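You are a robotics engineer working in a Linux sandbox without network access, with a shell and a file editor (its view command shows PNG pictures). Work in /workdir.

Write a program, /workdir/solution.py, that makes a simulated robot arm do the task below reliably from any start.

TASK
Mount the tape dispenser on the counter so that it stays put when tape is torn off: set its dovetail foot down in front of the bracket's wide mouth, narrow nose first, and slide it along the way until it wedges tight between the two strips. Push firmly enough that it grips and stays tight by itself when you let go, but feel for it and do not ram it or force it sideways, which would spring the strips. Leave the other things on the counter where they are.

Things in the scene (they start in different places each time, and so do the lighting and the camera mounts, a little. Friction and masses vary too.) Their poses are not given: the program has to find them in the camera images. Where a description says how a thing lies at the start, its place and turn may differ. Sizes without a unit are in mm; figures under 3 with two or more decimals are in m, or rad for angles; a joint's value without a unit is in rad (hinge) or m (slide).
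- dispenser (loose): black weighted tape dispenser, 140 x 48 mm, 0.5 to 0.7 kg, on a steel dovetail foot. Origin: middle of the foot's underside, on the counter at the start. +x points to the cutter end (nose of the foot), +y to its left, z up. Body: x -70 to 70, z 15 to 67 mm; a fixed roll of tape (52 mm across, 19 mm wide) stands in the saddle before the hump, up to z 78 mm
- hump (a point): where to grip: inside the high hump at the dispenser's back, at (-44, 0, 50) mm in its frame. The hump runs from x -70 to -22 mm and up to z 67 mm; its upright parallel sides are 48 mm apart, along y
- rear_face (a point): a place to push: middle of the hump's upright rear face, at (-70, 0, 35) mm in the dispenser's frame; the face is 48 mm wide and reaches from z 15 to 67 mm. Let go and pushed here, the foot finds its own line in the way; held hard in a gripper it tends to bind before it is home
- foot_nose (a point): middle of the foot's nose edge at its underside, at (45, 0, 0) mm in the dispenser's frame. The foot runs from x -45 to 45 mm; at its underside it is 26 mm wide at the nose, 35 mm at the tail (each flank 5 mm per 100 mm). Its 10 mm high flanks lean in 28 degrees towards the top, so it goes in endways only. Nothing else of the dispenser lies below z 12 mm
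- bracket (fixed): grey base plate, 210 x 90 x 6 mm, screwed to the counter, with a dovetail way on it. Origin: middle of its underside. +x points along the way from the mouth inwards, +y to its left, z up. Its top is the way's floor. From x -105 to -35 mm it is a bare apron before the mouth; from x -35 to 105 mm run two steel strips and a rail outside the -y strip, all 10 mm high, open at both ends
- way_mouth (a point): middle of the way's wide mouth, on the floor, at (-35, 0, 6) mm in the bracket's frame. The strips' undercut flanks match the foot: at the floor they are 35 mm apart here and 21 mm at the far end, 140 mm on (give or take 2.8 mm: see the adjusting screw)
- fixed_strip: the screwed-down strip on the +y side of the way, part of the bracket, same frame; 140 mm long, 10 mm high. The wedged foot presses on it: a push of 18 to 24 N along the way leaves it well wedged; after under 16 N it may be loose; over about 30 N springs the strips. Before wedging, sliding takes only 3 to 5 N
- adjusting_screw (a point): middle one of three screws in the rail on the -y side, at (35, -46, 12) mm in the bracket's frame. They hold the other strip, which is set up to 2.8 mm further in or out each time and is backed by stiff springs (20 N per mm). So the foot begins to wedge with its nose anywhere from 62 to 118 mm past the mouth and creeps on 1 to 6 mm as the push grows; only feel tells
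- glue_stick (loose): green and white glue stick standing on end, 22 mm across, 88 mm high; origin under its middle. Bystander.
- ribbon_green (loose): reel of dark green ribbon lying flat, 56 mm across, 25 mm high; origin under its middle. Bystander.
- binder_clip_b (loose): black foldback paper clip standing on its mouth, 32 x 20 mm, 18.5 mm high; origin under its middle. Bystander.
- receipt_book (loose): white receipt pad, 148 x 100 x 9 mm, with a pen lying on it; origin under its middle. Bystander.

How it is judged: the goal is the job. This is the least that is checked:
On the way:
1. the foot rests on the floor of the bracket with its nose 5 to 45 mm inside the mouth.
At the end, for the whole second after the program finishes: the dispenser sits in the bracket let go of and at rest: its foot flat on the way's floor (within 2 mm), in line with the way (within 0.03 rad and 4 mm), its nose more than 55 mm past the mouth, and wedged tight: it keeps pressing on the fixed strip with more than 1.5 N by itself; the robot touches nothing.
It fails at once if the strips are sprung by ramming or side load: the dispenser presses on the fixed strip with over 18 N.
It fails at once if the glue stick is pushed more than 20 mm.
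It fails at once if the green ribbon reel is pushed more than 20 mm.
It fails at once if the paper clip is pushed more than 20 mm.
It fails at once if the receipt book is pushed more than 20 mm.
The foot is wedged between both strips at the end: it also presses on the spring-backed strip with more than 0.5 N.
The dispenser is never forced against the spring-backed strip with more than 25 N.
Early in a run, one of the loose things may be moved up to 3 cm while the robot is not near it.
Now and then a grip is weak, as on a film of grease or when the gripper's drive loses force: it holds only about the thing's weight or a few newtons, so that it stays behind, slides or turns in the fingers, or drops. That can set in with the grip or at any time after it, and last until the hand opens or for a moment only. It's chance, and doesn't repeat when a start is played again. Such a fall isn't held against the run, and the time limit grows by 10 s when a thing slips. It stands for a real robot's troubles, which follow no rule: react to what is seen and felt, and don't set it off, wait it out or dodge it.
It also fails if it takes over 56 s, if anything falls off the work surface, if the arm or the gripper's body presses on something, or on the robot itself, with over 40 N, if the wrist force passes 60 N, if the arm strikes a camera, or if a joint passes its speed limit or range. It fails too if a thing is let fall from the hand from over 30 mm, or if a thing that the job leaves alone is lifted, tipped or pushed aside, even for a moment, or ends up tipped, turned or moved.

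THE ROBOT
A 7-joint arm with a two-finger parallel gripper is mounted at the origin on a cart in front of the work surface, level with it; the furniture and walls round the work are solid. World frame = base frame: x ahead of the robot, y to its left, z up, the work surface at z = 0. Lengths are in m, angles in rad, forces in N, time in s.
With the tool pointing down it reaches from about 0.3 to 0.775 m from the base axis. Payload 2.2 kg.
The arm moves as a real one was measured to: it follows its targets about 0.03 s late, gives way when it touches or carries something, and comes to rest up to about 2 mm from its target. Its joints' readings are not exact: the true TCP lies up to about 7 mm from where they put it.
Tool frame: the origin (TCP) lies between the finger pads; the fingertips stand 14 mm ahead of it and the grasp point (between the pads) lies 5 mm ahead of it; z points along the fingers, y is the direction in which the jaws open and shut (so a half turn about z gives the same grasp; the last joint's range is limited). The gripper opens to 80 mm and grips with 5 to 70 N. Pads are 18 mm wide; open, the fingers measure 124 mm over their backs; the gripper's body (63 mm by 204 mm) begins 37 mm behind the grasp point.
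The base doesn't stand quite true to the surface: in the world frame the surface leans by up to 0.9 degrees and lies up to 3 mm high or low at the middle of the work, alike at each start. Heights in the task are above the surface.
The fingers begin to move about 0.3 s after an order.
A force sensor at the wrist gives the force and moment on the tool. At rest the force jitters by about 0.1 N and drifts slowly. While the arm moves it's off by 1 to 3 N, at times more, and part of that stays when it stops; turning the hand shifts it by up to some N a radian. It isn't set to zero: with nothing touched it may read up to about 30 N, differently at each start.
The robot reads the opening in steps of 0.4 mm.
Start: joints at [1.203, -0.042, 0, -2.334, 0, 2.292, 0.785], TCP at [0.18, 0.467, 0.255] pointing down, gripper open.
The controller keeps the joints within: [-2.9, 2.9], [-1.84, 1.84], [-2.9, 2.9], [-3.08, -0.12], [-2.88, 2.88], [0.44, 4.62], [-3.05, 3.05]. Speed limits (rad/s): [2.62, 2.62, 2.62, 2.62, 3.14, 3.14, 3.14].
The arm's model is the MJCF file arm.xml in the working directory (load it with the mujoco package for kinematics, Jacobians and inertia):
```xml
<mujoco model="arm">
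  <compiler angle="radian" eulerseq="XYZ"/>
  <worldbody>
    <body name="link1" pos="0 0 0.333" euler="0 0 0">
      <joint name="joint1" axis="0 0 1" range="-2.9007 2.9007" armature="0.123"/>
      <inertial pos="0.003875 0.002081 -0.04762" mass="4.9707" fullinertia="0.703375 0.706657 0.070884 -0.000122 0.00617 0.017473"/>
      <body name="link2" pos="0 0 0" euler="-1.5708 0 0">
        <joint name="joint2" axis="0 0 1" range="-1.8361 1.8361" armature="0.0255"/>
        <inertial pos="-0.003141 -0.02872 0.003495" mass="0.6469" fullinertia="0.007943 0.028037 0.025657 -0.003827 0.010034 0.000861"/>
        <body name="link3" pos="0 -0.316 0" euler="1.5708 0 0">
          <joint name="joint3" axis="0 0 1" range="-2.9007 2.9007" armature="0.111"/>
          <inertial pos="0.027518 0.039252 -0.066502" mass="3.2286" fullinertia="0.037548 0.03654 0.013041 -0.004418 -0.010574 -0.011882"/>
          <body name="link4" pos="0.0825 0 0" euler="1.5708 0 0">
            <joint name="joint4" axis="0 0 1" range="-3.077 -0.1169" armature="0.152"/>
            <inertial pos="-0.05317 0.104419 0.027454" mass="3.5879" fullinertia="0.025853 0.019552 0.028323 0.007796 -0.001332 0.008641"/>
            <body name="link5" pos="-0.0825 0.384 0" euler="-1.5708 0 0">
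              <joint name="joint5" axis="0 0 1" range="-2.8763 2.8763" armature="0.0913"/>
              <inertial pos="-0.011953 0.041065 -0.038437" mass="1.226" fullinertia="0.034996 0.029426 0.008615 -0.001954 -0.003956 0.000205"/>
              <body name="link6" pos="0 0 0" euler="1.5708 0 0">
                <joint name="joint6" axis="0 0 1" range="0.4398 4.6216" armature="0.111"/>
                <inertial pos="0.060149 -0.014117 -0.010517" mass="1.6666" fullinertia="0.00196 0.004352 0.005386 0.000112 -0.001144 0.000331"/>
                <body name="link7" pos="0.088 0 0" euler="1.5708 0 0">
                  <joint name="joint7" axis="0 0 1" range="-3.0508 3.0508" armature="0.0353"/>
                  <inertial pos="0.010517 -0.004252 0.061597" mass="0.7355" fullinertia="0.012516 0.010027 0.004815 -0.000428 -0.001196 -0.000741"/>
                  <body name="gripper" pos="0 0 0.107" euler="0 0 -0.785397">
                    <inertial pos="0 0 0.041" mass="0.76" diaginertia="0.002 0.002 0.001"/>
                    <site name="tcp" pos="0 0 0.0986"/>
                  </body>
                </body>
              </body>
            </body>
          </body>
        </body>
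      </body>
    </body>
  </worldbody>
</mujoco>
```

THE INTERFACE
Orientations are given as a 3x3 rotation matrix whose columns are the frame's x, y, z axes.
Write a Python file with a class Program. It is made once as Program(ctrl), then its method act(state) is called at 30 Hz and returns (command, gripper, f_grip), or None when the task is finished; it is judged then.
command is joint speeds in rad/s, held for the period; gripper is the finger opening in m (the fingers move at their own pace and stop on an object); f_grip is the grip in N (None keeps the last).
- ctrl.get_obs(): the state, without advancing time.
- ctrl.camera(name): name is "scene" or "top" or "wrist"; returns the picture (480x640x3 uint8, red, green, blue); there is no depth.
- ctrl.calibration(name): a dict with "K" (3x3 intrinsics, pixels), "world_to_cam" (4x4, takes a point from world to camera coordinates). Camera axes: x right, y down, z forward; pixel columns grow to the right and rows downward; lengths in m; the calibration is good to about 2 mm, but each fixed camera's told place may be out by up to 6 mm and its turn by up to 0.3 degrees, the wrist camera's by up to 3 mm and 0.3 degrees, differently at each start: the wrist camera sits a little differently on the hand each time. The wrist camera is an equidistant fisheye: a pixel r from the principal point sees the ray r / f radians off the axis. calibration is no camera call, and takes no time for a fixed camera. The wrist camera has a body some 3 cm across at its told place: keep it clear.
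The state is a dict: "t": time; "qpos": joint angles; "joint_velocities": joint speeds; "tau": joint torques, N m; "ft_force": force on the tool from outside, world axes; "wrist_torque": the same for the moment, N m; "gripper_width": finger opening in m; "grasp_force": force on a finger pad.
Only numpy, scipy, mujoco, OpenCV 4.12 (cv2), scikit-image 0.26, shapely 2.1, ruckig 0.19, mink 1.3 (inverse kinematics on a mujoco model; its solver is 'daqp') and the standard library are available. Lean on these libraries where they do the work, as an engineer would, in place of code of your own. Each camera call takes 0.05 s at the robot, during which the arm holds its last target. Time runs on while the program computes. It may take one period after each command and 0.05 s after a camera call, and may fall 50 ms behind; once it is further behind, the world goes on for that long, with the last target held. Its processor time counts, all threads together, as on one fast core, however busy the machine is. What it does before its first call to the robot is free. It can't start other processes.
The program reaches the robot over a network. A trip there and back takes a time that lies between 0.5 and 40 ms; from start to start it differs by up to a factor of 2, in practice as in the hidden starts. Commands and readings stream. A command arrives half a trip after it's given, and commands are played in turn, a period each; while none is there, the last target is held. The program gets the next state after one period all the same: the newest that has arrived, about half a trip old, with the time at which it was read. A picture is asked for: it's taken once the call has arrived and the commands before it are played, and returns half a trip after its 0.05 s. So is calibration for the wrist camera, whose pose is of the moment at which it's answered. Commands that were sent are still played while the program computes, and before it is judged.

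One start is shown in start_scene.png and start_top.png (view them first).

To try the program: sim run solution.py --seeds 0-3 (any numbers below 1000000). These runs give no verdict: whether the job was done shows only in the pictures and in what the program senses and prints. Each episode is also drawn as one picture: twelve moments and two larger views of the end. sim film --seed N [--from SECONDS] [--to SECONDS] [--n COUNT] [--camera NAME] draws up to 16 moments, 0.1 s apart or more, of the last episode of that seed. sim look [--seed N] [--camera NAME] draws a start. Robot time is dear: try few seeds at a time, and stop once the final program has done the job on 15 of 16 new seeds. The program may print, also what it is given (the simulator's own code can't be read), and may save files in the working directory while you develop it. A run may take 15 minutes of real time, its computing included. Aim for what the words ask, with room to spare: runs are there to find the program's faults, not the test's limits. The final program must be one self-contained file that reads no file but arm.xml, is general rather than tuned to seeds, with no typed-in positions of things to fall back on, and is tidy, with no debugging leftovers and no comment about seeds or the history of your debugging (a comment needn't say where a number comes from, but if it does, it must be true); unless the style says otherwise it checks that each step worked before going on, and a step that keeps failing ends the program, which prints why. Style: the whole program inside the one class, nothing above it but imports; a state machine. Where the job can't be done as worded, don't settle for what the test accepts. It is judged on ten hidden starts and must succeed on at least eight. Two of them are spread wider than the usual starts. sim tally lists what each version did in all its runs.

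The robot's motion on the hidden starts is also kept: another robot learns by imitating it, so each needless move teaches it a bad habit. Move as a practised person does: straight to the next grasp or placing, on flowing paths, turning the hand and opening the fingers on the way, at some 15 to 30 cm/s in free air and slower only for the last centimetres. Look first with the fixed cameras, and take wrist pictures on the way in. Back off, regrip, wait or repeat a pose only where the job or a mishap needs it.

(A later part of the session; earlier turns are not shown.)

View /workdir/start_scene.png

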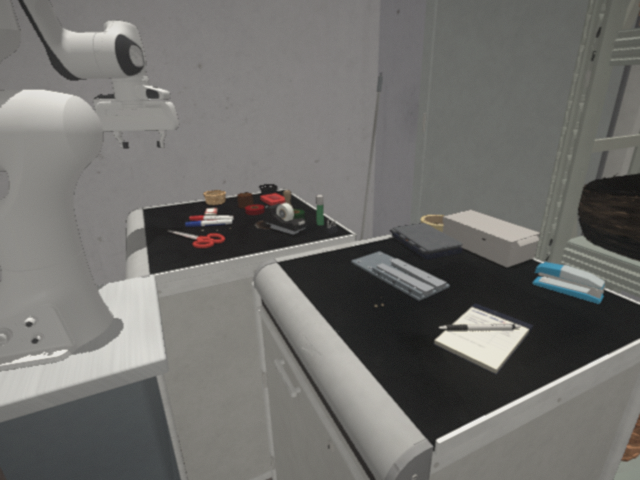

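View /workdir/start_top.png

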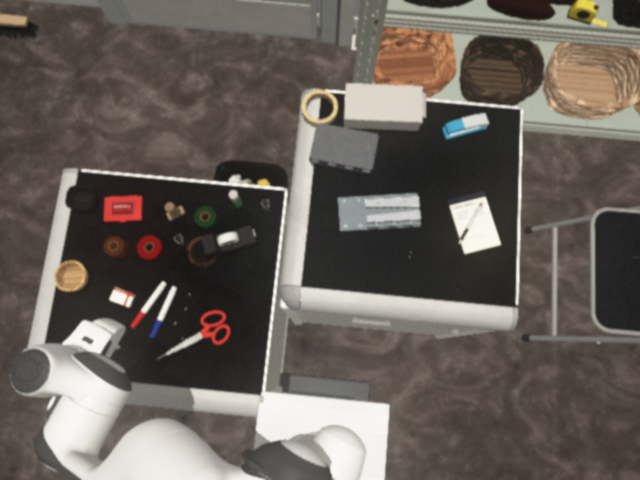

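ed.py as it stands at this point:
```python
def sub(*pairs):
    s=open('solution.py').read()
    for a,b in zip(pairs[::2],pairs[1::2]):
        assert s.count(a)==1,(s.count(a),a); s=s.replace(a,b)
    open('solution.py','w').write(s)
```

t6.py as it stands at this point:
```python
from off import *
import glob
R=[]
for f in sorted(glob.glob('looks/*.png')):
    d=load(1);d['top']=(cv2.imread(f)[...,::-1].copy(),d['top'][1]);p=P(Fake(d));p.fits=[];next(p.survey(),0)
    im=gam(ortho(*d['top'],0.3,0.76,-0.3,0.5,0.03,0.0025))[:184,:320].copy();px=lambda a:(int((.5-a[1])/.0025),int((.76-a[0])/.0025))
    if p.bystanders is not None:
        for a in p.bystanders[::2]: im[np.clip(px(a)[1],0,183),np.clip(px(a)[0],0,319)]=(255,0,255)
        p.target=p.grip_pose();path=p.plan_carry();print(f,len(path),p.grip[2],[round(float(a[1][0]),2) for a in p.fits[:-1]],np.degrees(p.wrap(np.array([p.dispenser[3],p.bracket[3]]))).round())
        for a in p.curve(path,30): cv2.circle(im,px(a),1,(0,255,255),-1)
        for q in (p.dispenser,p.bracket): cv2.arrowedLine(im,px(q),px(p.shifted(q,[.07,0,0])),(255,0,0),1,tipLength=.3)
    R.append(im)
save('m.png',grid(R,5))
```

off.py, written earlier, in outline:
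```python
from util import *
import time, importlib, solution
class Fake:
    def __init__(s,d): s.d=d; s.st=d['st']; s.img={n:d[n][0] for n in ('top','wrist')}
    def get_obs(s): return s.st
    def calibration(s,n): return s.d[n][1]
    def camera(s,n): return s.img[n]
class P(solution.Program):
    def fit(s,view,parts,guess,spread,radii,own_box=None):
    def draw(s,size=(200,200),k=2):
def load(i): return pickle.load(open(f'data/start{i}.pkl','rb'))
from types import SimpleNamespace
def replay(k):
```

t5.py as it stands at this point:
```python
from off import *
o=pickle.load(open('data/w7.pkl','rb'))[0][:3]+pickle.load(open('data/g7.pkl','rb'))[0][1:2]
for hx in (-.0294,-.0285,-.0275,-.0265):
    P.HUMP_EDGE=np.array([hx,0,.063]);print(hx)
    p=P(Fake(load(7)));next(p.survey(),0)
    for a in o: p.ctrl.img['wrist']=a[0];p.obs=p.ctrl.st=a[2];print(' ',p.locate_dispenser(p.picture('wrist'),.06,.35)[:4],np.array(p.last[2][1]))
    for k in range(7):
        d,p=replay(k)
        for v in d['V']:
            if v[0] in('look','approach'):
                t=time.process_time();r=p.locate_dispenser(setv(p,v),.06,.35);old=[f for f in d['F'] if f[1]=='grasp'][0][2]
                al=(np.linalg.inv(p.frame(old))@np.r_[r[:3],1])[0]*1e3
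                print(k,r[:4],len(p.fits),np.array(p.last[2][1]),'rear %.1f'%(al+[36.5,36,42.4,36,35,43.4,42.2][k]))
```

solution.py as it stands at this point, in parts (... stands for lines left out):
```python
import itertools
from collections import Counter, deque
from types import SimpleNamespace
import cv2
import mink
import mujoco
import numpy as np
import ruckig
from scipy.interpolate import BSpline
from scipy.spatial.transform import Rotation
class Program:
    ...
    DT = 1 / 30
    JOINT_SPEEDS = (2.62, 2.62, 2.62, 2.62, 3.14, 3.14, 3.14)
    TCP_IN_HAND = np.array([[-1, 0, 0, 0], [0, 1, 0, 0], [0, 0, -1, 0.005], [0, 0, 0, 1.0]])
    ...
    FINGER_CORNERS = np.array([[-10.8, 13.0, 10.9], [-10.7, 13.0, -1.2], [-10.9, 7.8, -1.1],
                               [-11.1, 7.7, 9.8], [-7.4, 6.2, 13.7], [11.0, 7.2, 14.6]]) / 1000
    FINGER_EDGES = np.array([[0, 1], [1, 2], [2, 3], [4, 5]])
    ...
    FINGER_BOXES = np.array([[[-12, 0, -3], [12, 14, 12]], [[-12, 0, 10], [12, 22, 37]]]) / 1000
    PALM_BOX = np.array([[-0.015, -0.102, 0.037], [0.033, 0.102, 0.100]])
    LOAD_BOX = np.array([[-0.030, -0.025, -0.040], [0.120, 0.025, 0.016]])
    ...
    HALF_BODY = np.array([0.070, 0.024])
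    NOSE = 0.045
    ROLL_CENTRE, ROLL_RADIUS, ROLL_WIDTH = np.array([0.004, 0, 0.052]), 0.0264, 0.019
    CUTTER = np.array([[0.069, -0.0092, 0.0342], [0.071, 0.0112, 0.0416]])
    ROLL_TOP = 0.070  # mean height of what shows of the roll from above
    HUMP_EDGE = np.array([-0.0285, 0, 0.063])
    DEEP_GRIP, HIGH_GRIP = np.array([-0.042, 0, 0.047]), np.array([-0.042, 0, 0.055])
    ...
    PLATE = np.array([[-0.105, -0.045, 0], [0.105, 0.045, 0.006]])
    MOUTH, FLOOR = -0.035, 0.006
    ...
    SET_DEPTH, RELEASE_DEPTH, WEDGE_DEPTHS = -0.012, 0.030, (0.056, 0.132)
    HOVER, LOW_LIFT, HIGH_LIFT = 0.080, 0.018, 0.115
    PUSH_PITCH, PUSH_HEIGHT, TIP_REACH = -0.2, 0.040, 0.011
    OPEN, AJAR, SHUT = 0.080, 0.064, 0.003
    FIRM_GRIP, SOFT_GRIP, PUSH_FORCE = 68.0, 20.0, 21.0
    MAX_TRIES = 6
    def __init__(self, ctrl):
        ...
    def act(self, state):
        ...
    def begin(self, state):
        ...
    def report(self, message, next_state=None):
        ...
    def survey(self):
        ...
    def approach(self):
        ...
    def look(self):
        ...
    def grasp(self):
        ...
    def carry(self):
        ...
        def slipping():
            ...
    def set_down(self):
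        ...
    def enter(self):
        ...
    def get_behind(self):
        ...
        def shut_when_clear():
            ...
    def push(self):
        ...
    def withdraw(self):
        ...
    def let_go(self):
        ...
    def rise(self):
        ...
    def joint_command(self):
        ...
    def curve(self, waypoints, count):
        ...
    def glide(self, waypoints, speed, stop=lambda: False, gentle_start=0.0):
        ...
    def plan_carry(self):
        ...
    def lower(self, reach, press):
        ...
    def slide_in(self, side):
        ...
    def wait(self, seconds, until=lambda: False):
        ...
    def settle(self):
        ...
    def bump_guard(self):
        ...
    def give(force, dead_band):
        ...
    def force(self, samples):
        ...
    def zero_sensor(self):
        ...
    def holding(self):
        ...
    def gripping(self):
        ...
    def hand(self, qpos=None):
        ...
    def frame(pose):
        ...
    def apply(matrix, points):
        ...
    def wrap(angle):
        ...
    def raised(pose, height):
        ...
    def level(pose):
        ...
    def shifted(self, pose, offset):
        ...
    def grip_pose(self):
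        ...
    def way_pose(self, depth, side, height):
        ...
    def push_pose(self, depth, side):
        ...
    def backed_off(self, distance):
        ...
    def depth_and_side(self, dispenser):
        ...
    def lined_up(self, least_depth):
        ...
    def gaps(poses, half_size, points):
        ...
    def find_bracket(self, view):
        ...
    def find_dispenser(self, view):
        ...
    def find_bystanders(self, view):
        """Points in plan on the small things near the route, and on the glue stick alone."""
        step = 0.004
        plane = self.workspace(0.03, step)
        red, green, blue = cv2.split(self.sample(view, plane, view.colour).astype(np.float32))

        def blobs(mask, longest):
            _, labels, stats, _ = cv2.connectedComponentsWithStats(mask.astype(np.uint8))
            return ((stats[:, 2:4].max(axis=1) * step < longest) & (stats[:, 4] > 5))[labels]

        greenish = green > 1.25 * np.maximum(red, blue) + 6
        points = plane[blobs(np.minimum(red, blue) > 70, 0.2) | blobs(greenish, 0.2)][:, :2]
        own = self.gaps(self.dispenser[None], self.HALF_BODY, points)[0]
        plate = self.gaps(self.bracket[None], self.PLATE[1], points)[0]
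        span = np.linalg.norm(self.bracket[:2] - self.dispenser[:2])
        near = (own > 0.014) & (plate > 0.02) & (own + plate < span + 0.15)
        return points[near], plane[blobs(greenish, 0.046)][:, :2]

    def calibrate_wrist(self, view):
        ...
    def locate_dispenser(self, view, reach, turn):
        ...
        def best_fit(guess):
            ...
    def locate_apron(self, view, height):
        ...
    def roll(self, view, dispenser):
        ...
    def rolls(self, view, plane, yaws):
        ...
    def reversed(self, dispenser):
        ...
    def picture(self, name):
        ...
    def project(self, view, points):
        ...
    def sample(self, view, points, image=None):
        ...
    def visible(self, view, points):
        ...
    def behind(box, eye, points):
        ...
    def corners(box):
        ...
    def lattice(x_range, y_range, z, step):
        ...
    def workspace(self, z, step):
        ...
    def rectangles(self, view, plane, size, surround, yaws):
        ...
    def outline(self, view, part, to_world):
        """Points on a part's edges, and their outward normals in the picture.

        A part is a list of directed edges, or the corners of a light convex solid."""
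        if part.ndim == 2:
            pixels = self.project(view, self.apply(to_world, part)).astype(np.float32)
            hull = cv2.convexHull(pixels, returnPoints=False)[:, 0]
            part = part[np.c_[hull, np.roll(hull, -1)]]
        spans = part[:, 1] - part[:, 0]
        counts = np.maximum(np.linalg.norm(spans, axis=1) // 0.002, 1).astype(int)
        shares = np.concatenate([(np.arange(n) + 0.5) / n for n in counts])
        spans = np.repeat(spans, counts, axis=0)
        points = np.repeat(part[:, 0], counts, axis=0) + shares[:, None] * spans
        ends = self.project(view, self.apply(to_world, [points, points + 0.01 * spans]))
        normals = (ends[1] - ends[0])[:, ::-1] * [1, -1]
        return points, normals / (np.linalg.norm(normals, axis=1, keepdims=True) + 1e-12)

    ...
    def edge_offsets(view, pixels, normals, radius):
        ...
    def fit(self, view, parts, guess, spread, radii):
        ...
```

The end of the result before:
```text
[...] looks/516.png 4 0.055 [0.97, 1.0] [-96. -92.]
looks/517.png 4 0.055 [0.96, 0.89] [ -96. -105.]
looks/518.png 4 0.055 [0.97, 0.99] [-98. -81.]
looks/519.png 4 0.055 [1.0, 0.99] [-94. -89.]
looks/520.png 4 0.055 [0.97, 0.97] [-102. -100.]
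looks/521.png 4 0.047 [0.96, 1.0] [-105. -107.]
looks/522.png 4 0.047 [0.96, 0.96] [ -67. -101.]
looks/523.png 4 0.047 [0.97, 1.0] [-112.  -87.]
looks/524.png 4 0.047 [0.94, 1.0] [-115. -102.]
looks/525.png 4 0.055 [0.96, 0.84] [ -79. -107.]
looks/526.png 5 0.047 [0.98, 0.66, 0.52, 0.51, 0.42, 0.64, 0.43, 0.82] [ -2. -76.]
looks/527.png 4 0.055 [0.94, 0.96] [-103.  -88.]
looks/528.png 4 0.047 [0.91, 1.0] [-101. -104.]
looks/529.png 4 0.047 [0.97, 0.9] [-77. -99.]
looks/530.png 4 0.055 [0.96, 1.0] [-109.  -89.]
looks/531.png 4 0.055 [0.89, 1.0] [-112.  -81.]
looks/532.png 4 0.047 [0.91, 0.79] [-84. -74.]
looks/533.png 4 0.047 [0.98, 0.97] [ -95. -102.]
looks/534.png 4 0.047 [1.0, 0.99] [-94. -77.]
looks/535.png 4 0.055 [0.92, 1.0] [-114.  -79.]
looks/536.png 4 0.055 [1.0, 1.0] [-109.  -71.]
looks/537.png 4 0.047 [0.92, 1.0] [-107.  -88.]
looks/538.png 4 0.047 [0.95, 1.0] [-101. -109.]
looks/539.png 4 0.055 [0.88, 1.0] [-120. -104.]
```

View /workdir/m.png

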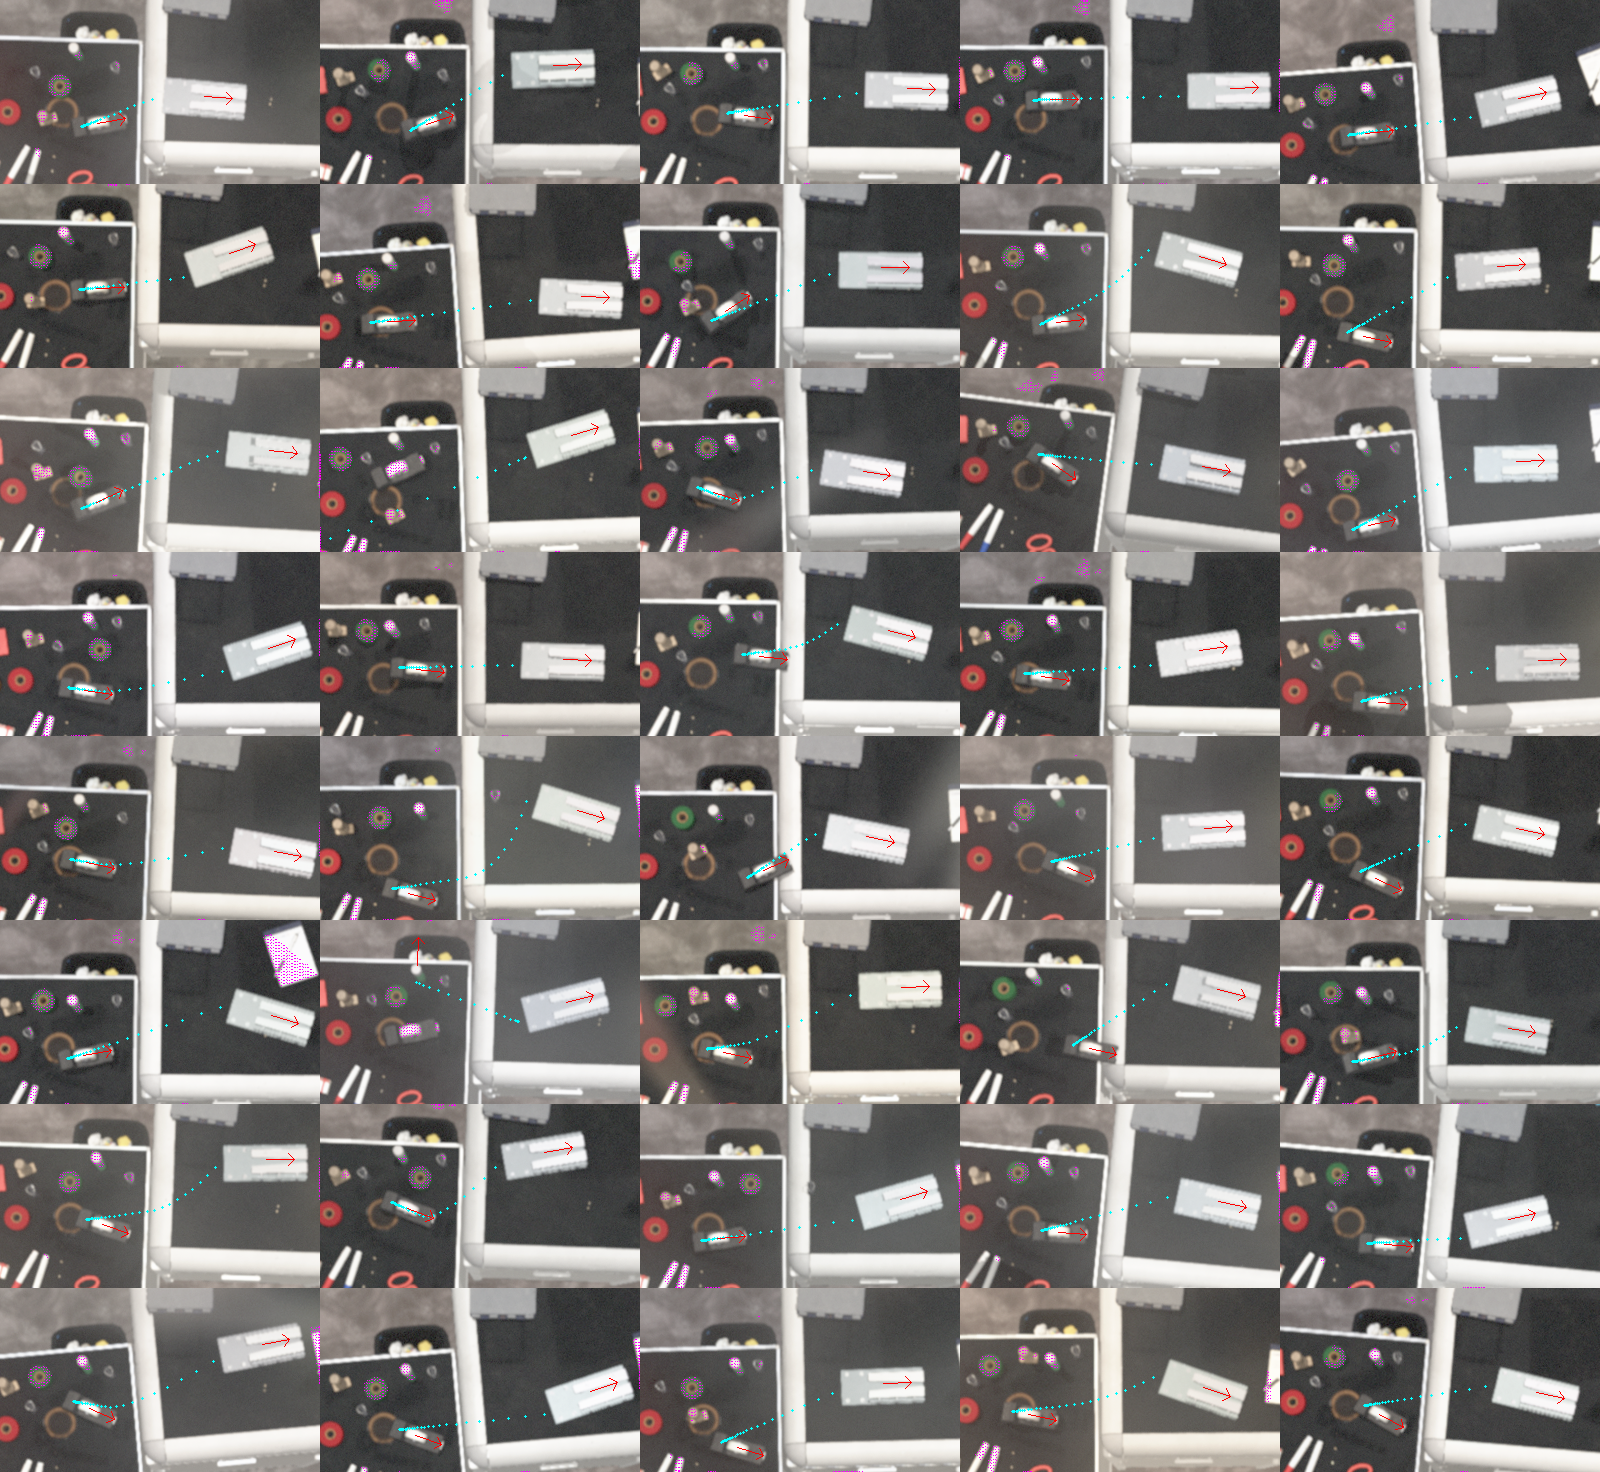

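```bash
cd /workdir; python3 - <<'E'
from ed import sub
sub('''        spans = part[:, 1] - part[:, 0]
        counts = np.maximum(np.linalg.norm(spans, axis=1) // 0.002, 1).astype(int)
        shares = np.concatenate([(np.arange(n) + 0.5) / n for n in counts])
        spans = np.repeat(spans, counts, axis=0)
        points = np.repeat(part[:, 0], counts, axis=0) + shares[:, None] * spans
''','''        ends = self.project(view, self.apply(to_world, part))
        arc = np.r_[0, np.cumsum(np.linalg.norm(ends[:, 1] - ends[:, 0], axis=1))]
        spacing = 4.0 if view.fisheye else 1.0
        places = np.interp(np.arange(spacing / 2, arc[-1], spacing), arc, np.arange(len(arc)))
        starts, stops = part[places.astype(int) % len(part)].swapaxes(0, 1)
        spans = stops - starts
        points = starts + (places % 1)[:, None] * spans
''','''        points = plane[blobs(np.minimum(red, blue) > 70, 0.2) | blobs(greenish, 0.2)][:, :2]
''','''        # Counter tops and their rims run on for some way in a straight line; small things do not.
        white = cv2.GaussianBlur(np.minimum(red, blue), (0, 0), 0.7)
        lines = [cv2.ellipse(np.zeros((21, 21), np.uint8), (10, 10), (10, 0), angle, 0, 360, 1)
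                 for angle in range(0, 180, 10)]
        long_light = np.max([cv2.morphologyEx(white, cv2.MORPH_OPEN, line) for line in lines], 0)
        long_dark = np.min([cv2.morphologyEx(white, cv2.MORPH_CLOSE, line) for line in lines], 0)
        compact = (white > long_light + 14) & (long_light < 110) | (white < 0.45 * long_dark - 20)
        points = plane[blobs(white > 100, 0.2) | blobs(compact, 0.1) | blobs(greenish, 0.1)][:, :2]
''')
E
python3 t6.py | awk '{printf "%s | ", $0} NR%2==0{print ""}'; sed -i 's/for hx in (.*):/for hx in (-.0285,):/; s/for k in range(7)/for k in ()/' t5.py; python3 t5.py
```

View /workdir/m.png

```text
looks/500.png 4 0.047 [0.82, 0.83] [-81. -95.] | looks/501.png 4 0.047 [0.9, 0.78] [-71. -88.] | 
looks/502.png 4 0.055 [0.91, 0.97] [-98. -92.] | looks/503.png 4 0.055 [0.95, 0.77] [-89. -89.] | 
looks/504.png 4 0.055 [0.93, 0.83] [-86. -77.] | looks/505.png 4 0.055 [1.0, 0.78] [-88. -70.] | 
looks/506.png 4 0.047 [0.97, 0.97] [-88. -93.] | looks/507.png 4 0.047 [0.99, 0.74] [-56. -90.] | 
looks/508.png 4 0.047 [0.95, 0.97] [ -84. -105.] | looks/509.png 4 0.047 [0.99, 1.0] [-102.  -85.] | 
looks/510.png 4 0.047 [0.97, 0.95] [-67. -96.] | looks/511.png 5 0.055 [0.96, 0.7] [-69. -72.] | 
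looks/512.png 4 0.055 [0.88, 0.98] [-108.  -99.] | looks/513.png 4 0.055 [0.9, 0.98] [-124. -101.] | 
looks/514.png 4 0.047 [0.98, 0.97] [-76. -89.] | looks/515.png 4 0.047 [1.0, 1.0] [-99. -72.] | 
looks/516.png 4 0.055 [0.97, 0.93] [-96. -92.] | looks/517.png 4 0.055 [0.97, 0.9] [ -96. -105.] | 
looks/518.png 4 0.055 [0.97, 0.97] [-99. -81.] | looks/519.png 4 0.055 [1.0, 1.0] [-94. -89.] | 
looks/520.png 4 0.055 [0.98, 1.0] [-103. -100.] | looks/521.png 4 0.047 [0.95, 1.0] [-105. -107.] | 
looks/522.png 4 0.047 [0.95, 0.97] [ -67. -101.] | looks/523.png 4 0.047 [0.97, 0.98] [-112.  -87.] | 
looks/524.png 4 0.047 [0.95, 1.0] [-114. -102.] | looks/525.png 4 0.055 [0.96, 0.88] [ -79. -107.] | 
looks/526.png 5 0.047 [0.99, 0.7, 0.52, 0.49, 0.44, 0.62, 0.44, 0.79] [  1. -76.] | looks/527.png 4 0.055 [0.95, 0.98] [-103.  -88.] | 
looks/528.png 4 0.047 [0.92, 1.0] [-102. -104.] | looks/529.png 4 0.047 [0.98, 0.87] [-78. -99.] | 
looks/530.png 4 0.055 [0.97, 1.0] [-109.  -89.] | looks/531.png 4 0.055 [0.89, 1.0] [-112.  -81.] | 
looks/532.png 4 0.047 [0.92, 0.83] [-85. -74.] | looks/533.png 4 0.047 [0.97, 0.98] [ -94. -102.] | 
looks/534.png 4 0.047 [1.0, 0.98] [-94. -77.] | looks/535.png 4 0.055 [0.93, 1.0] [-113.  -79.] | 
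looks/536.png 4 0.055 [0.99, 1.0] [-109.  -71.] | looks/537.png 4 0.047 [0.93, 1.0] [-107.  -88.] | 
looks/538.png 4 0.047 [0.93, 1.0] [-101. -109.] | looks/539.png 4 0.055 [0.88, 1.0] [-120. -104.] | 
-0.0285
  [0.4914 0.3195 0.0068 4.6611] [1. 1.]
  [0.4903 0.316  0.004  4.6658] [0.8986 1.    ]
  [0.4915 0.3198 0.0073 4.665 ] [0.8488 1.    ]
  [0.491  0.3185 0.0061 4.6629] [0.971 1.   ]
```

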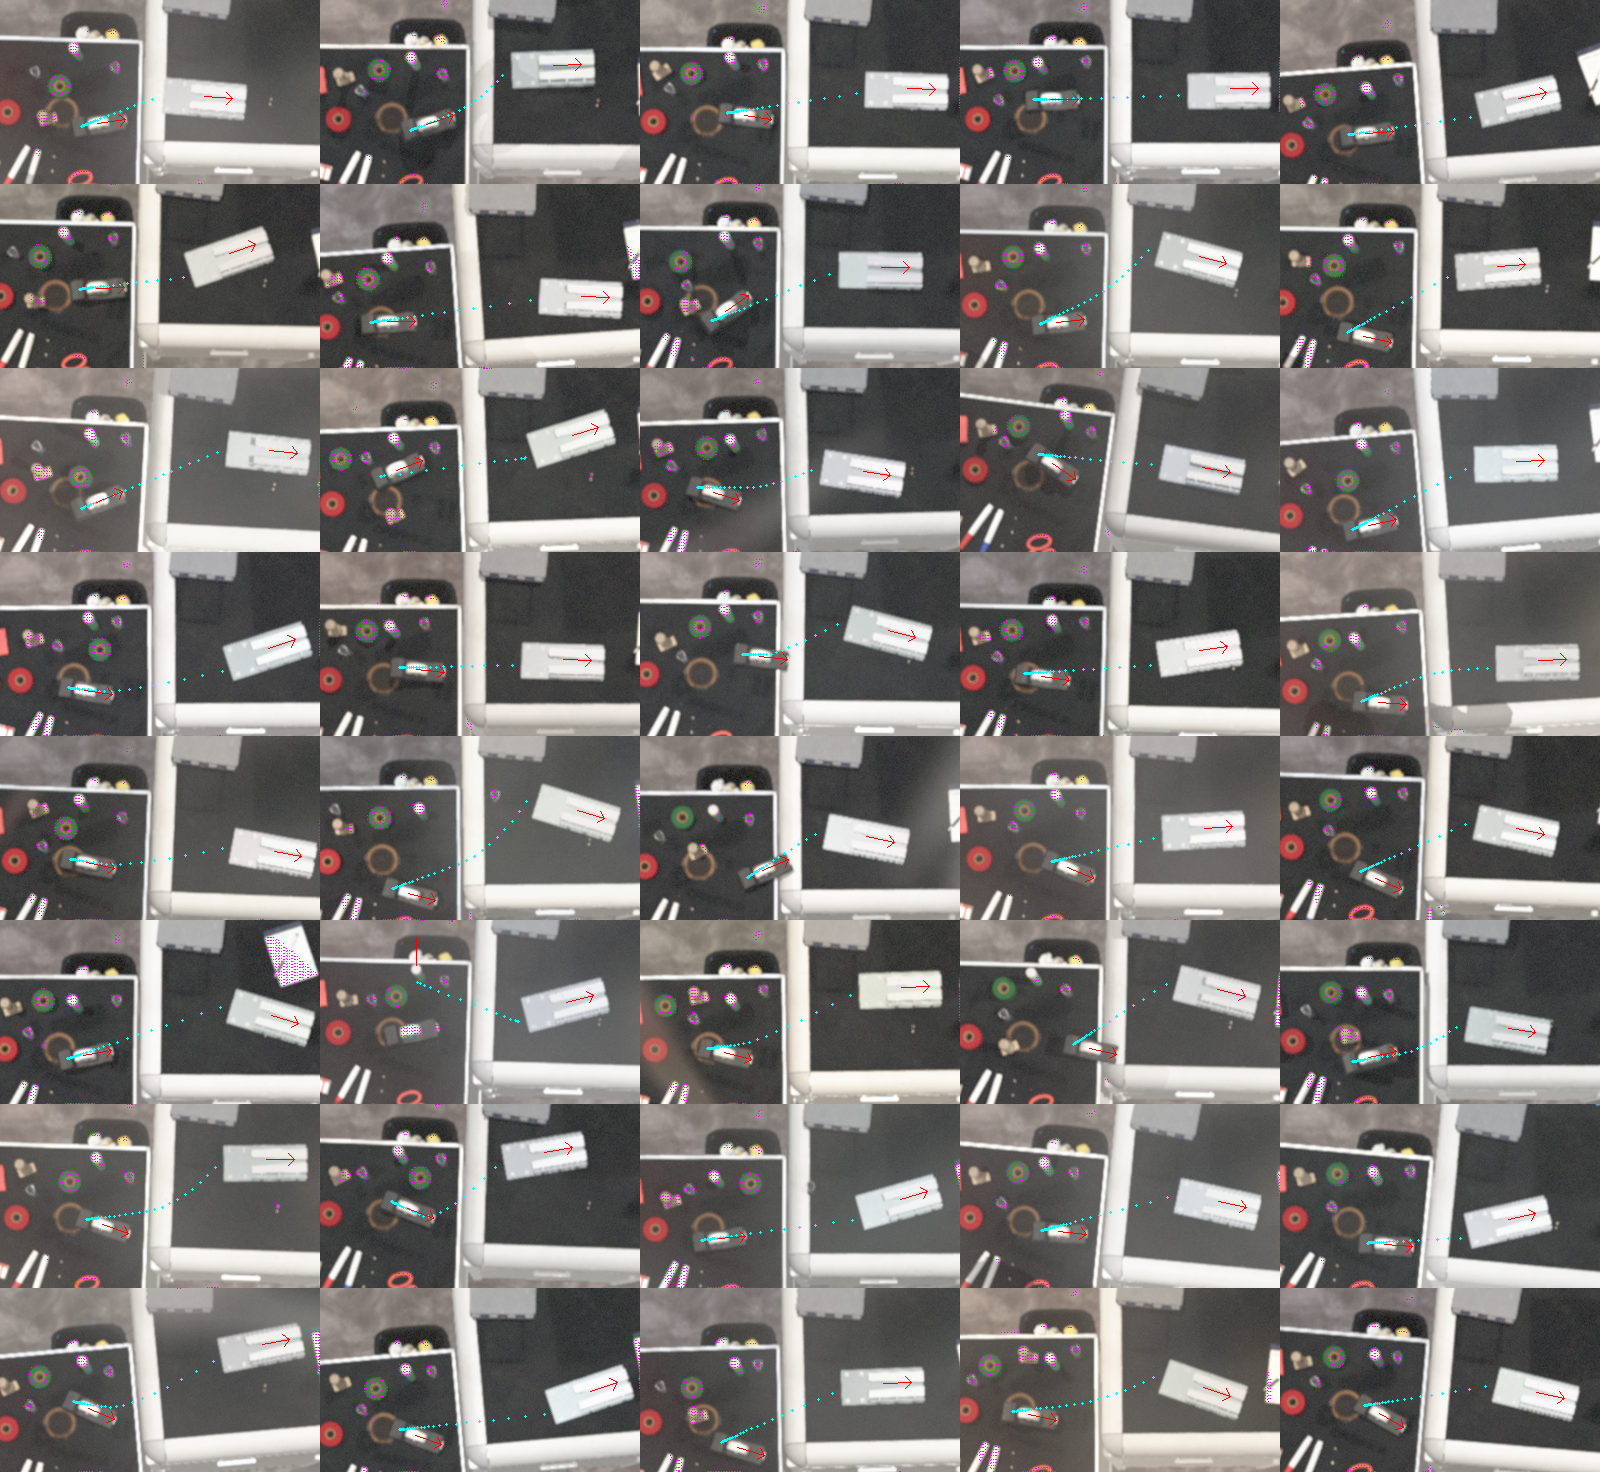

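```bash
cd /workdir; cat > t7.py <<'E'
from off import *
R=[]
for k in (526,511,507,509):
    d=load(1);d['top']=(cv2.imread(f'looks/{k}.png')[...,::-1].copy(),d['top'][1]);p=P(Fake(d));v=p.picture('top')
    g=next(p.rolls(v,p.workspace(.07,.004),np.arange(0,np.pi,.2)));part=p.roll(v,g);r=p.fit(v,[part],g,[.01,.01,0,.2,0,0],(3,2,2));R.append(p.draw((40,30),10))
    T=p.frame(r[0]);P_,n=p.outline(v,part,T);print(g,r,p.edge_offsets(v,p.project(v,p.apply(T,P_)),n,2)[0])
for k in (532,521):
    R.append(gam(ortho(cv2.imread(f'looks/{k}.png')[...,::-1].copy(),d['top'][1],.5,.66,0,.21,.03,.0005))[:300,:400])
save('m.png',grid(R,3))
E
python3 t7.py
```

View /workdir/m.png

```text
[0.4809 0.2641 0.     1.8    0.     0.    ] (array([0.481 , 0.2673, 0.    , 1.7045, 0.    , 0.    ]), [np.float64(0.7)]) [-2.   -1.75 -2.   -2.   -2.   -2.   -2.   -2.   -2.   -2.   -2.   -2.   -2.   -2.   -1.75 -1.5  -1.5  -1.25 -0.75 -0.25  0.   -0.5  -0.5  -0.5  -0.5  -0.75
 -0.5  -0.75 -1.   -1.5  -1.75 -1.5  -1.25 -1.   -1.   -0.75 -1.   -0.5  -0.5  -0.5  -0.5  -0.25 -0.25  0.    0.    0.    0.   -0.25 -0.25 -0.25 -0.25 -1.
 -1.5  -1.   -1.   -1.   -0.75 -0.75 -0.75 -0.75]
[0.5057 0.3004 0.     2.     0.     0.    ] (array([0.5067, 0.3015, 0.    , 1.9388, 0.    , 0.    ]), [np.float64(0.7049180327868853)]) [-0.5  -2.   -2.   -2.   -2.   -2.   -2.   -2.   -2.   -2.   -2.   -2.   -2.   -2.   -2.   -2.   -2.   -1.75 -1.5  -1.25 -0.25 -0.25 -0.5  -0.5  -0.5  -0.5
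 -0.75 -0.5  -0.75 -1.   -1.75 -1.25 -1.5  -1.25 -0.75 -0.75 -0.5  -0.75 -0.5  -0.5  -0.25 -0.25  0.    0.   -0.25  0.    0.    0.    0.   -0.25 -0.5  -0.75
 -1.25 -1.   -0.5  -0.5  -0.25 -0.5   0.   -0.25 -0.25]
[0.4464 0.2768 0.     2.2    0.     0.    ] (array([0.4461, 0.2788, 0.    , 2.1667, 0.    , 0.    ]), [np.float64(0.7377049180327869)]) [-1.   -1.   -1.75 -2.   -2.   -2.   -2.   -2.   -2.   -2.   -2.   -2.   -2.   -2.   -2.   -2.   -1.75 -1.75 -1.25 -0.75  0.   -0.5   0.   -0.25 -0.25 -0.25
 -0.25 -0.5  -0.25 -0.75 -1.25 -1.   -1.25 -0.75 -1.   -0.75 -0.5  -0.75 -0.5  -0.25  0.   -0.25 -0.25 -0.25  0.   -0.25  0.   -0.25 -0.5  -0.25 -0.5  -0.75
 -1.   -0.5  -0.5  -0.5  -0.25 -0.5  -0.25  0.25 -0.25]
[0.3753 0.2801 0.     1.4    0.     0.    ] (array([0.3781, 0.2829, 0.    , 1.3559, 0.    , 0.    ]), [np.float64(1.0)]) [-1.25 -0.25 -0.5  -0.5  -0.5  -0.75 -0.75 -1.    0.25  0.    0.25  0.25  0.    0.    0.    0.25  0.25  0.25  0.25  0.    0.25  0.    0.    0.    0.25  0.25
  0.25  0.    0.   -0.5  -0.5  -0.25 -0.5  -0.5  -0.5  -0.5  -0.75 -1.   -0.25  0.    0.25  0.25  0.25  0.25  0.25  0.25  0.5   0.5   0.5   0.5   0.5   0.25
  0.25  0.25  0.    0.   -0.25 -0.25 -0.25]
```

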